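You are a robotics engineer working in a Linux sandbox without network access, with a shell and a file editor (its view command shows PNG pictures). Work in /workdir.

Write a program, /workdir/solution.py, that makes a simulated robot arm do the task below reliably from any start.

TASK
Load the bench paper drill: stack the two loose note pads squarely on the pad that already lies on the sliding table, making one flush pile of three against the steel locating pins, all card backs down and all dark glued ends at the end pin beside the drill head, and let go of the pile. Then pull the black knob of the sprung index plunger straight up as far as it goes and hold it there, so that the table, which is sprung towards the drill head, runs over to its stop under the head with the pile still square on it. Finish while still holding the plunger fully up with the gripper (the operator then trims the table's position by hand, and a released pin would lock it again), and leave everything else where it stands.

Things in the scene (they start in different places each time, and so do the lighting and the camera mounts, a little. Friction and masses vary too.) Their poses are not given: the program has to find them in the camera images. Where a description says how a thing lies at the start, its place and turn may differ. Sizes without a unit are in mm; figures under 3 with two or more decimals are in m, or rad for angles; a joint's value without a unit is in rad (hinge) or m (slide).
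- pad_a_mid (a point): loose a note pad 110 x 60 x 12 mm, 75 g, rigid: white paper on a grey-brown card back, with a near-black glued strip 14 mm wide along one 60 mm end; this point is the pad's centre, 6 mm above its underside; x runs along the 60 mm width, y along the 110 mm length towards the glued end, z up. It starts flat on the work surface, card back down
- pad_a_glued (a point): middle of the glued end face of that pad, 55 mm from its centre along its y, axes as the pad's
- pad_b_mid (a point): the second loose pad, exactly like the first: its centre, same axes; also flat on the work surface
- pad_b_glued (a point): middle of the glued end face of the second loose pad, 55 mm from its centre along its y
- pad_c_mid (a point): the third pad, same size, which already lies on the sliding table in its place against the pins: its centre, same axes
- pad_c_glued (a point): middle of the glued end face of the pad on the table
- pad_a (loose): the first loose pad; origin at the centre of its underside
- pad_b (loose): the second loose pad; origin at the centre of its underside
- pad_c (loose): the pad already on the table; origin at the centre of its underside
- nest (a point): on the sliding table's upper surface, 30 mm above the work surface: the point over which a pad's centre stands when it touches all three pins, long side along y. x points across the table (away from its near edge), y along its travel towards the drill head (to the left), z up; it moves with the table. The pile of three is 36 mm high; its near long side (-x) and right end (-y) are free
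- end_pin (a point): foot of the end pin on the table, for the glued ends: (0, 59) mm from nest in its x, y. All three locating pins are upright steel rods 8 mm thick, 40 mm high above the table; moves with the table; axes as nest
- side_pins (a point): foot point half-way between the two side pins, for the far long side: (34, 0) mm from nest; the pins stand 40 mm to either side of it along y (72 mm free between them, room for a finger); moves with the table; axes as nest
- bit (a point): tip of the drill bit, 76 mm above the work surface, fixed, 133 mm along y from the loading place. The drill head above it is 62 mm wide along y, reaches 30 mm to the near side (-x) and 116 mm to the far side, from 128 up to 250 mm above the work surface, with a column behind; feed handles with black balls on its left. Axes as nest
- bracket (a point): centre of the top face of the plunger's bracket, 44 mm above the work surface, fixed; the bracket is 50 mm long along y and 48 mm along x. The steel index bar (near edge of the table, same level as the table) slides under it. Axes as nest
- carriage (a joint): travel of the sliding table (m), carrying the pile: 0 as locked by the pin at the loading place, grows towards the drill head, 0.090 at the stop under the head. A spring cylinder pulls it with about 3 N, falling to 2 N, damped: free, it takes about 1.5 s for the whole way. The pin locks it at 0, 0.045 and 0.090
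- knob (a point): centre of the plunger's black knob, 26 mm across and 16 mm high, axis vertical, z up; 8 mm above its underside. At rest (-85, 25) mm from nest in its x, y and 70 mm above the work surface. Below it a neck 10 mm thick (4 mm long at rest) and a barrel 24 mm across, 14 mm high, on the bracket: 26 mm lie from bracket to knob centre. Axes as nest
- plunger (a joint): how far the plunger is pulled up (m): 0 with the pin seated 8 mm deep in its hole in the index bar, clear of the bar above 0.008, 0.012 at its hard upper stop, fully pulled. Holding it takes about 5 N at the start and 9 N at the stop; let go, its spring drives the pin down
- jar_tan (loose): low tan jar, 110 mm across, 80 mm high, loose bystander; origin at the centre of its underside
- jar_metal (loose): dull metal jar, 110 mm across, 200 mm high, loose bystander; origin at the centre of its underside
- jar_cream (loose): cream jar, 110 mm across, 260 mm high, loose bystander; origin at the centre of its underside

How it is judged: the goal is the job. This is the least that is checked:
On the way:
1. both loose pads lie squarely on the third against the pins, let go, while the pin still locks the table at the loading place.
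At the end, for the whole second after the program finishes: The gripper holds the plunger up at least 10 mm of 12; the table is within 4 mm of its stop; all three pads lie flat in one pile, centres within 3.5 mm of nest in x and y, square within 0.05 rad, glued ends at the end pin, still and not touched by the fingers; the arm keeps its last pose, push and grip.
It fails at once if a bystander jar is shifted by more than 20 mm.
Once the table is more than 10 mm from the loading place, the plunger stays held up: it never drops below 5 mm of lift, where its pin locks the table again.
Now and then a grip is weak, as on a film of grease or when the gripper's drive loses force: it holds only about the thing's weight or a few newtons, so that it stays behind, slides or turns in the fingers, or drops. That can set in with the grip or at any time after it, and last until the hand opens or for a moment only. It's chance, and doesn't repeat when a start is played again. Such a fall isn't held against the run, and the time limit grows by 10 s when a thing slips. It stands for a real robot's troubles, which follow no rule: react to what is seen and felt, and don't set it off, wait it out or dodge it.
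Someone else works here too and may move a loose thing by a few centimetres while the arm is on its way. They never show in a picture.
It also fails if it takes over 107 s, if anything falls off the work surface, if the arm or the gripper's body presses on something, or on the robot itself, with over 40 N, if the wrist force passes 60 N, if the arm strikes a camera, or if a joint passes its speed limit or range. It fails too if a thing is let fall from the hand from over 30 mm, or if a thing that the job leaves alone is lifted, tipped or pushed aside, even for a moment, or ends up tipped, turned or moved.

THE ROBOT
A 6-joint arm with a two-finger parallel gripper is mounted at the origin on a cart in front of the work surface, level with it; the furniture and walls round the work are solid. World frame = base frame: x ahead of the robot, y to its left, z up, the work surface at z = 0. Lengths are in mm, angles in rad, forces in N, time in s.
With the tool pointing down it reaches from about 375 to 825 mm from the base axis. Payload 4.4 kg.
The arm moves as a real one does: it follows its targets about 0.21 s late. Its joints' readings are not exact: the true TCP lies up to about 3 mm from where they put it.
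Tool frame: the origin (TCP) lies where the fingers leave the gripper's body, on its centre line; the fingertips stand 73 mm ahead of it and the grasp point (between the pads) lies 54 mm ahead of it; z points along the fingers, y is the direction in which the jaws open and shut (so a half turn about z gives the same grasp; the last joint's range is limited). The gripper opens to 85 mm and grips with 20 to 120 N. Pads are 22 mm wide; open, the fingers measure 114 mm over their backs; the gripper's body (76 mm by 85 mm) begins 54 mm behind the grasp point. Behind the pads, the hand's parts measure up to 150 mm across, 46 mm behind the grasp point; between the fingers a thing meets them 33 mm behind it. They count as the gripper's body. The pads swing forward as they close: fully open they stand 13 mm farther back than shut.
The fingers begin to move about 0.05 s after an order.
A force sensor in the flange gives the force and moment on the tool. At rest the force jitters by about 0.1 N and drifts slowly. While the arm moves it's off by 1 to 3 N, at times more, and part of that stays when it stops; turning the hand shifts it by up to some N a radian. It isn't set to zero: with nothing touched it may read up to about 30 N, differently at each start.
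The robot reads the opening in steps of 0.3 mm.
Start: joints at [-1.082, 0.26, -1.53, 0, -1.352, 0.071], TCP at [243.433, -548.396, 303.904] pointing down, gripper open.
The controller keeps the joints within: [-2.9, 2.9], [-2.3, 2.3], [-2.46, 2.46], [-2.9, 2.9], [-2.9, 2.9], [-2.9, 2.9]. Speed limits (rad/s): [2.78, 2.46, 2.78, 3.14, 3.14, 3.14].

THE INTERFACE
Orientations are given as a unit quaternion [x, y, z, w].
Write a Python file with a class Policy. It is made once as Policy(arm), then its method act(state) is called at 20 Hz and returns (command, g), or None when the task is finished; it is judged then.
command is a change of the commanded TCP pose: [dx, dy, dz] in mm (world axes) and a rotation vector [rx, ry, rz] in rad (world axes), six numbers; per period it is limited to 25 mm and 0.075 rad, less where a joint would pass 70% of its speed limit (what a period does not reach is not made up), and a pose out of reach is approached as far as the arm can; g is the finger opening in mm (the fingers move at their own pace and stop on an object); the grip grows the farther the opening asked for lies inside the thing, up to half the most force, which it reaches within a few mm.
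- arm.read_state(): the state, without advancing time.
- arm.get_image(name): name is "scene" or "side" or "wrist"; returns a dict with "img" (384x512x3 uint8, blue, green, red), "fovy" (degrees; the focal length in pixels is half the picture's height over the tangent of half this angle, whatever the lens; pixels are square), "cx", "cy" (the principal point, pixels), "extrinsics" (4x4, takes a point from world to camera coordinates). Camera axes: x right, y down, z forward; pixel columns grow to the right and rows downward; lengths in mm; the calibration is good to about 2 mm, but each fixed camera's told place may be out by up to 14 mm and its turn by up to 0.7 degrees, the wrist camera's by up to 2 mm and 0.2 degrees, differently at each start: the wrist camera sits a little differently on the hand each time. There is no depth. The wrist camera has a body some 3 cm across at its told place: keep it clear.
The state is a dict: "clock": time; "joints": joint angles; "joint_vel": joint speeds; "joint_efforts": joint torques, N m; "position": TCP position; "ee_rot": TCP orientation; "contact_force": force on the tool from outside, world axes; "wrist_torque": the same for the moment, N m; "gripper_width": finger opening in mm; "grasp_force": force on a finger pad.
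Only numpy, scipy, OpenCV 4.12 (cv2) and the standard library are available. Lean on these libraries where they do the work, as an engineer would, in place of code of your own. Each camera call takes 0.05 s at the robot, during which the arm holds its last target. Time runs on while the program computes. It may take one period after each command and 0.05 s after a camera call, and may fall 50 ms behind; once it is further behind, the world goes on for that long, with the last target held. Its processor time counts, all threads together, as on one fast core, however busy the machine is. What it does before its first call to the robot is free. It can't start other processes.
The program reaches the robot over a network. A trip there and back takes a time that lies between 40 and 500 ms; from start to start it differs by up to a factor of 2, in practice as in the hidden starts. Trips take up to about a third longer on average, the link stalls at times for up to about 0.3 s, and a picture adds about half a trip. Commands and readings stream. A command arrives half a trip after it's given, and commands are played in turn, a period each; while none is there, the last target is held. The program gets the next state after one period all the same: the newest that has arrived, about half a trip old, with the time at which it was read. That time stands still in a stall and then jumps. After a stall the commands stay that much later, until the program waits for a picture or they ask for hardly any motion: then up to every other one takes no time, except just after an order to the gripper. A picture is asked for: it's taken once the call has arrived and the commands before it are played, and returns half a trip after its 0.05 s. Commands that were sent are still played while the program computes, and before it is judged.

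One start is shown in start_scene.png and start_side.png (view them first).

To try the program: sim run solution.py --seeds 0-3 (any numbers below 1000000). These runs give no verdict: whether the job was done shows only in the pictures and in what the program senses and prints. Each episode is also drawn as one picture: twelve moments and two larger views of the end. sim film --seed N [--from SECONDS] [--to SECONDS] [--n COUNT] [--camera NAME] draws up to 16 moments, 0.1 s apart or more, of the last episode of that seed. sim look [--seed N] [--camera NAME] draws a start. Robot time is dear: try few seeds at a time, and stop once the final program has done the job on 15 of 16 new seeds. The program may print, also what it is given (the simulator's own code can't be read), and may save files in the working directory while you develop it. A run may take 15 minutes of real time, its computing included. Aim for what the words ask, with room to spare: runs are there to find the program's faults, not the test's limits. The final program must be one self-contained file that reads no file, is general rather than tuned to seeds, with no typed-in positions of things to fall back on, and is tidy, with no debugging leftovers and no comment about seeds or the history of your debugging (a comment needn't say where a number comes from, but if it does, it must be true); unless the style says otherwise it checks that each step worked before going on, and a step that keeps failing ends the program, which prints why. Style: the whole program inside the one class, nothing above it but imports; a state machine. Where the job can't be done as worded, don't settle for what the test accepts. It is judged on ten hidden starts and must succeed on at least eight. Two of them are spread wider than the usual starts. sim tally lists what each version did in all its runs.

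View /workdir/start_scene.png

View /workdir/start_side.png

```bash
cd /workdir; ls -la; sim --help; sim run --help; sim look --help; sim film --help; nproc; python3 -V
```

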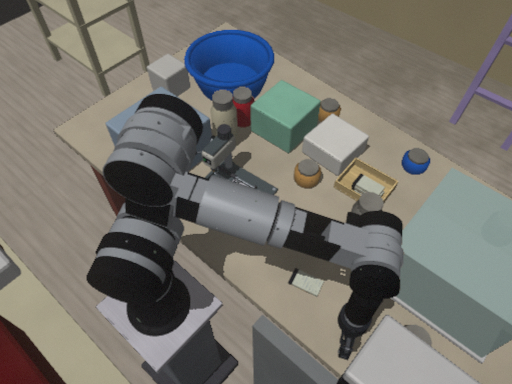

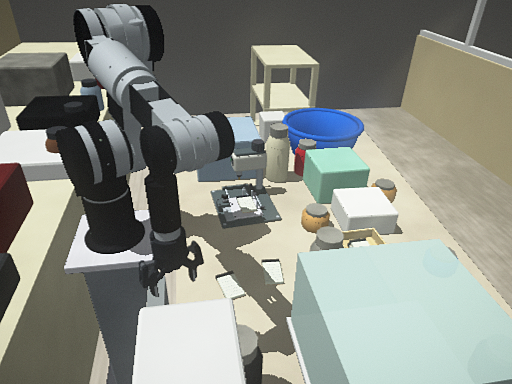

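```text
total 612
drwxr-xr-x  3 agent agent   4096 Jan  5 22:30 .
drwxr-xr-x 23 root  root    4096 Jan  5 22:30 ..
drwxr-xr-x  2 agent agent   4096 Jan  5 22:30 pics
-rw-r--r--  1 agent agent 298449 Jan  1  1970 start_scene.png
-rw-r--r--  1 agent agent 311302 Jan  1  1970 start_side.png
usage: sim [-h] {run,look,film,tally} ...

positional arguments:
  {run,look,film,tally}

options:
  -h, --help            show this help message and exit
usage: sim run [-h] [--seeds SEEDS] [--film] program

positional arguments:
  program

options:
  -h, --help     show this help message and exit
  --seeds SEEDS
  --film
usage: sim look [-h] [--seed SEED] [--camera CAMERA]

options:
  -h, --help       show this help message and exit
  --seed SEED
  --camera CAMERA
usage: sim film [-h] [--seed SEED] [--from START] [--to STOP] [--n N]
                [--camera CAMERA]

options:
  -h, --help       show this help message and exit
  --seed SEED
  --from START
  --to STOP
  --n N
  --camera CAMERA
4
Python 3.13.15
```

```bash
cd /workdir; for s in 0 1 2 3 4 5; do sim look --seed $s; done; sim look --seed 0 --camera wrist; ls -la pics; sim tally
```

```text
picture: /workdir/pics/look_1.png
picture: /workdir/pics/look_2.png
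picture: /workdir/pics/look_3.png
picture: /workdir/pics/look_4.png
picture: /workdir/pics/look_5.png
picture: /workdir/pics/look_6.png
picture: /workdir/pics/look_7.png
total 2072
drwxr-xr-x 2 agent agent   4096 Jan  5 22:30 .
drwxr-xr-x 3 agent agent   4096 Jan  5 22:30 ..
-rw-r--r-- 1 agent agent 296978 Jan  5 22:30 look_1.png
-rw-r--r-- 1 agent agent 306364 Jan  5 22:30 look_2.png
-rw-r--r-- 1 agent agent 308783 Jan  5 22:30 look_3.png
-rw-r--r-- 1 agent agent 309013 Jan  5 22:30 look_4.png
-rw-r--r-- 1 agent agent 304789 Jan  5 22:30 look_5.png
-rw-r--r-- 1 agent agent 314976 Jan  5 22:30 look_6.png
-rw-r--r-- 1 agent agent 261639 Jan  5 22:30 look_7.png
no runs yet
```

```bash
cd /workdir; for s in 0 1 2 3 4 5; do sim look --seed $s --camera side; done; cat > mont.py <<'E'
import sys,cv2,numpy as np
out=sys.argv[1];n=int(sys.argv[2]);ims=[cv2.imread(f) for f in sys.argv[3:]]
while len(ims)%n: ims.append(ims[0]*0)
cv2.imwrite(out,np.vstack([np.hstack(ims[i:i+n]) for i in range(0,len(ims),n)]))
E
python3 mont.py m1.png 3 pics/look_{1..6}.png; python3 mont.py m2.png 3 pics/look_{8..13}.png
```

View /workdir/m1.png

View /workdir/m2.png

View /workdir/pics/look_7.png

```text
picture: /workdir/pics/look_8.png
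picture: /workdir/pics/look_9.png
picture: /workdir/pics/look_10.png
picture: /workdir/pics/look_11.png
picture: /workdir/pics/look_12.png
picture: /workdir/pics/look_13.png
```

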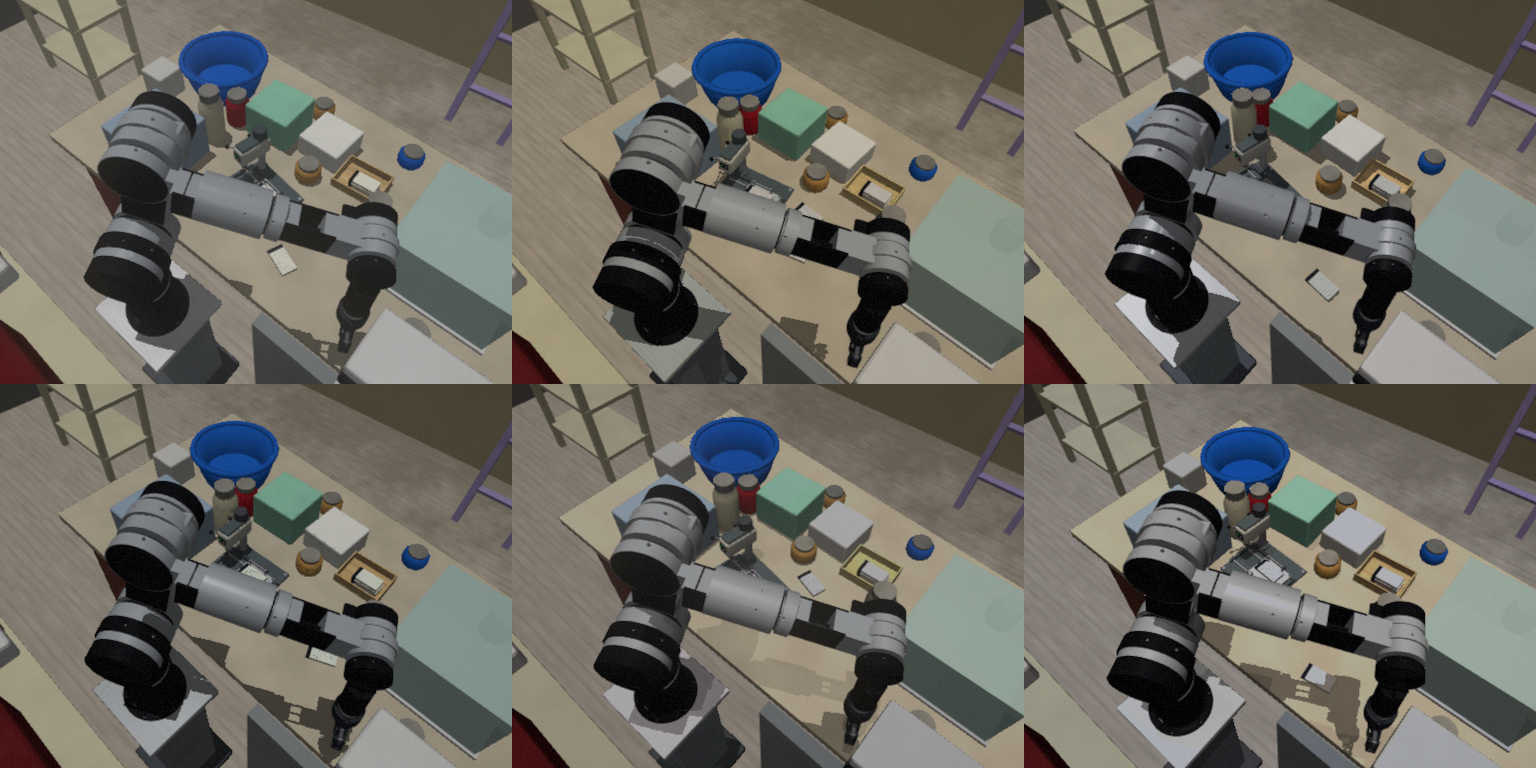

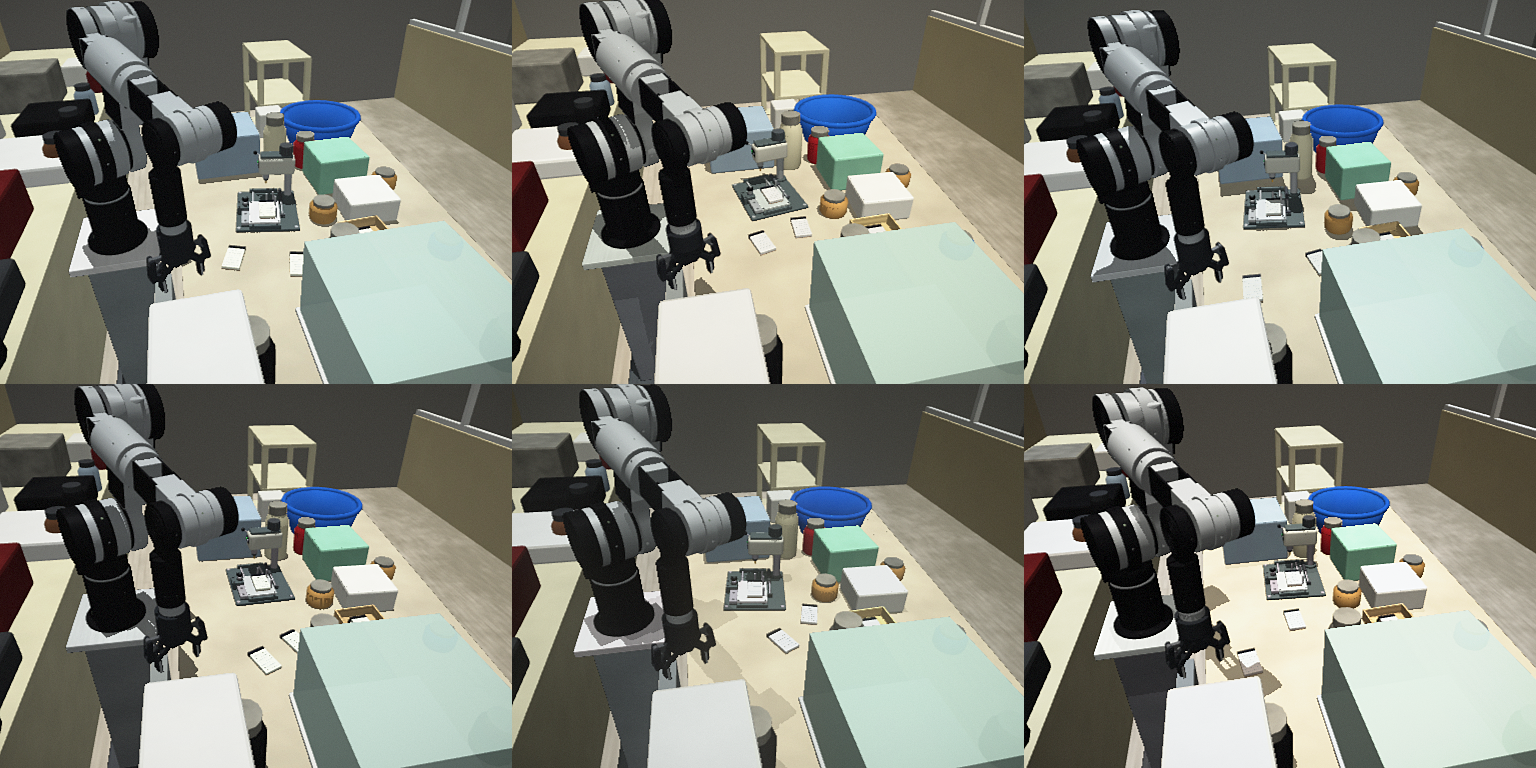

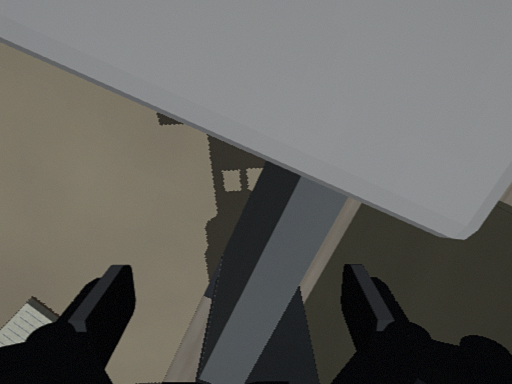

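```bash
cd /workdir; mkdir -p d; cat > p0.py <<'E'
import numpy as np, pickle
from scipy.spatial.transform import Rotation as R
class Policy:
    def __init__(s,arm): s.arm=arm
    def act(s,st):
        np.set_printoptions(precision=3,suppress=True)
        print(st)
        Rt=R.from_quat(st['ee_rot']).as_matrix(); print(Rt)
        for n in ['scene','side','wrist']:
            im=s.arm.get_image(n); E=np.array(im['extrinsics']); T=np.linalg.inv(E)
            print(n,{k:v for k,v in im.items() if k not in('img','extrinsics')},'\n',T, s.arm.read_state()['clock'])
            pickle.dump(im,open(f'd/p0_{n}.pkl','wb'))
        print(Rt.T@T[:3,:3],Rt.T@(T[:3,3]-st['position']))
        return None
E
sim run p0.py --seeds 0
```

```text
seed 0: ran (3.09 s)
  peaks (forces smoothed over 0.04 s; joint_speed as a share of its limit): {'wrist_N': 0.03, 'joint_speed': 0.0}
  printed:
    {'clock': 0.0, 'joints': array([-1.082,  0.26 , -1.53 ,  0.   , -1.352,  0.071]), 'joint_vel': array([ 0.   , -0.   , -0.001, -0.   , -0.001, -0.   ]), 'joint_efforts': array([ -0.003, -56.409,  36.029,  -1.309,   0.007,   0.003]), 'position': array([ 243.335, -548.191,  303.351]), 'ee_rot': array([ 0.838, -0.545, -0.   , -0.   ]), 'contact_force': array([  4.022,   7.304, -12.208]), 'wrist_torque': array([ 0.233, -0.02 ,  0.065]), 'grasp_force': 0.0, 'gripper_width': 85.44900000000001}
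    [[ 0.406 -0.914 -0.   ]
     [-0.914 -0.406  0.001]
     [-0.001 -0.    -1.   ]]
    scene {'fovy': 49.36013578238091, 'cx': 253.92745976921807, 'cy': 193.21734507669635} 
     [[   0.642   -0.629    0.438 -183.634]
     [  -0.766   -0.506    0.396 -624.216]
     [  -0.027   -0.59    -0.807 1384.863]
     [   0.       0.       0.       1.   ]] 0.4333
    side {'fovy': 52.722877798982985, 'cx': 257.7734319832642, 'cy': 197.70736636331432} 
     [[    0.978    -0.133     0.161   291.467]
     [   -0.207    -0.525     0.826 -1232.633]
     [   -0.026    -0.841    -0.541   895.973]
     [    0.        0.        0.        1.   ]] 1.025
    wrist {'fovy': 56.25178171651899, 'cx': 256.88312316974026, 'cy': 193.52421587968996} 
     [[  -0.914   -0.385   -0.128  267.404]
     [  -0.406    0.868    0.286 -624.118]
     [   0.       0.314   -0.95   374.011]
     [   0.       0.       0.       1.   ]] 1.6167
    [[ 0.    -0.95  -0.313]
     [ 1.    -0.     0.   ]
     [-0.    -0.313  0.95 ]] [ 79.091   8.81  -70.74 ]
1 run
```

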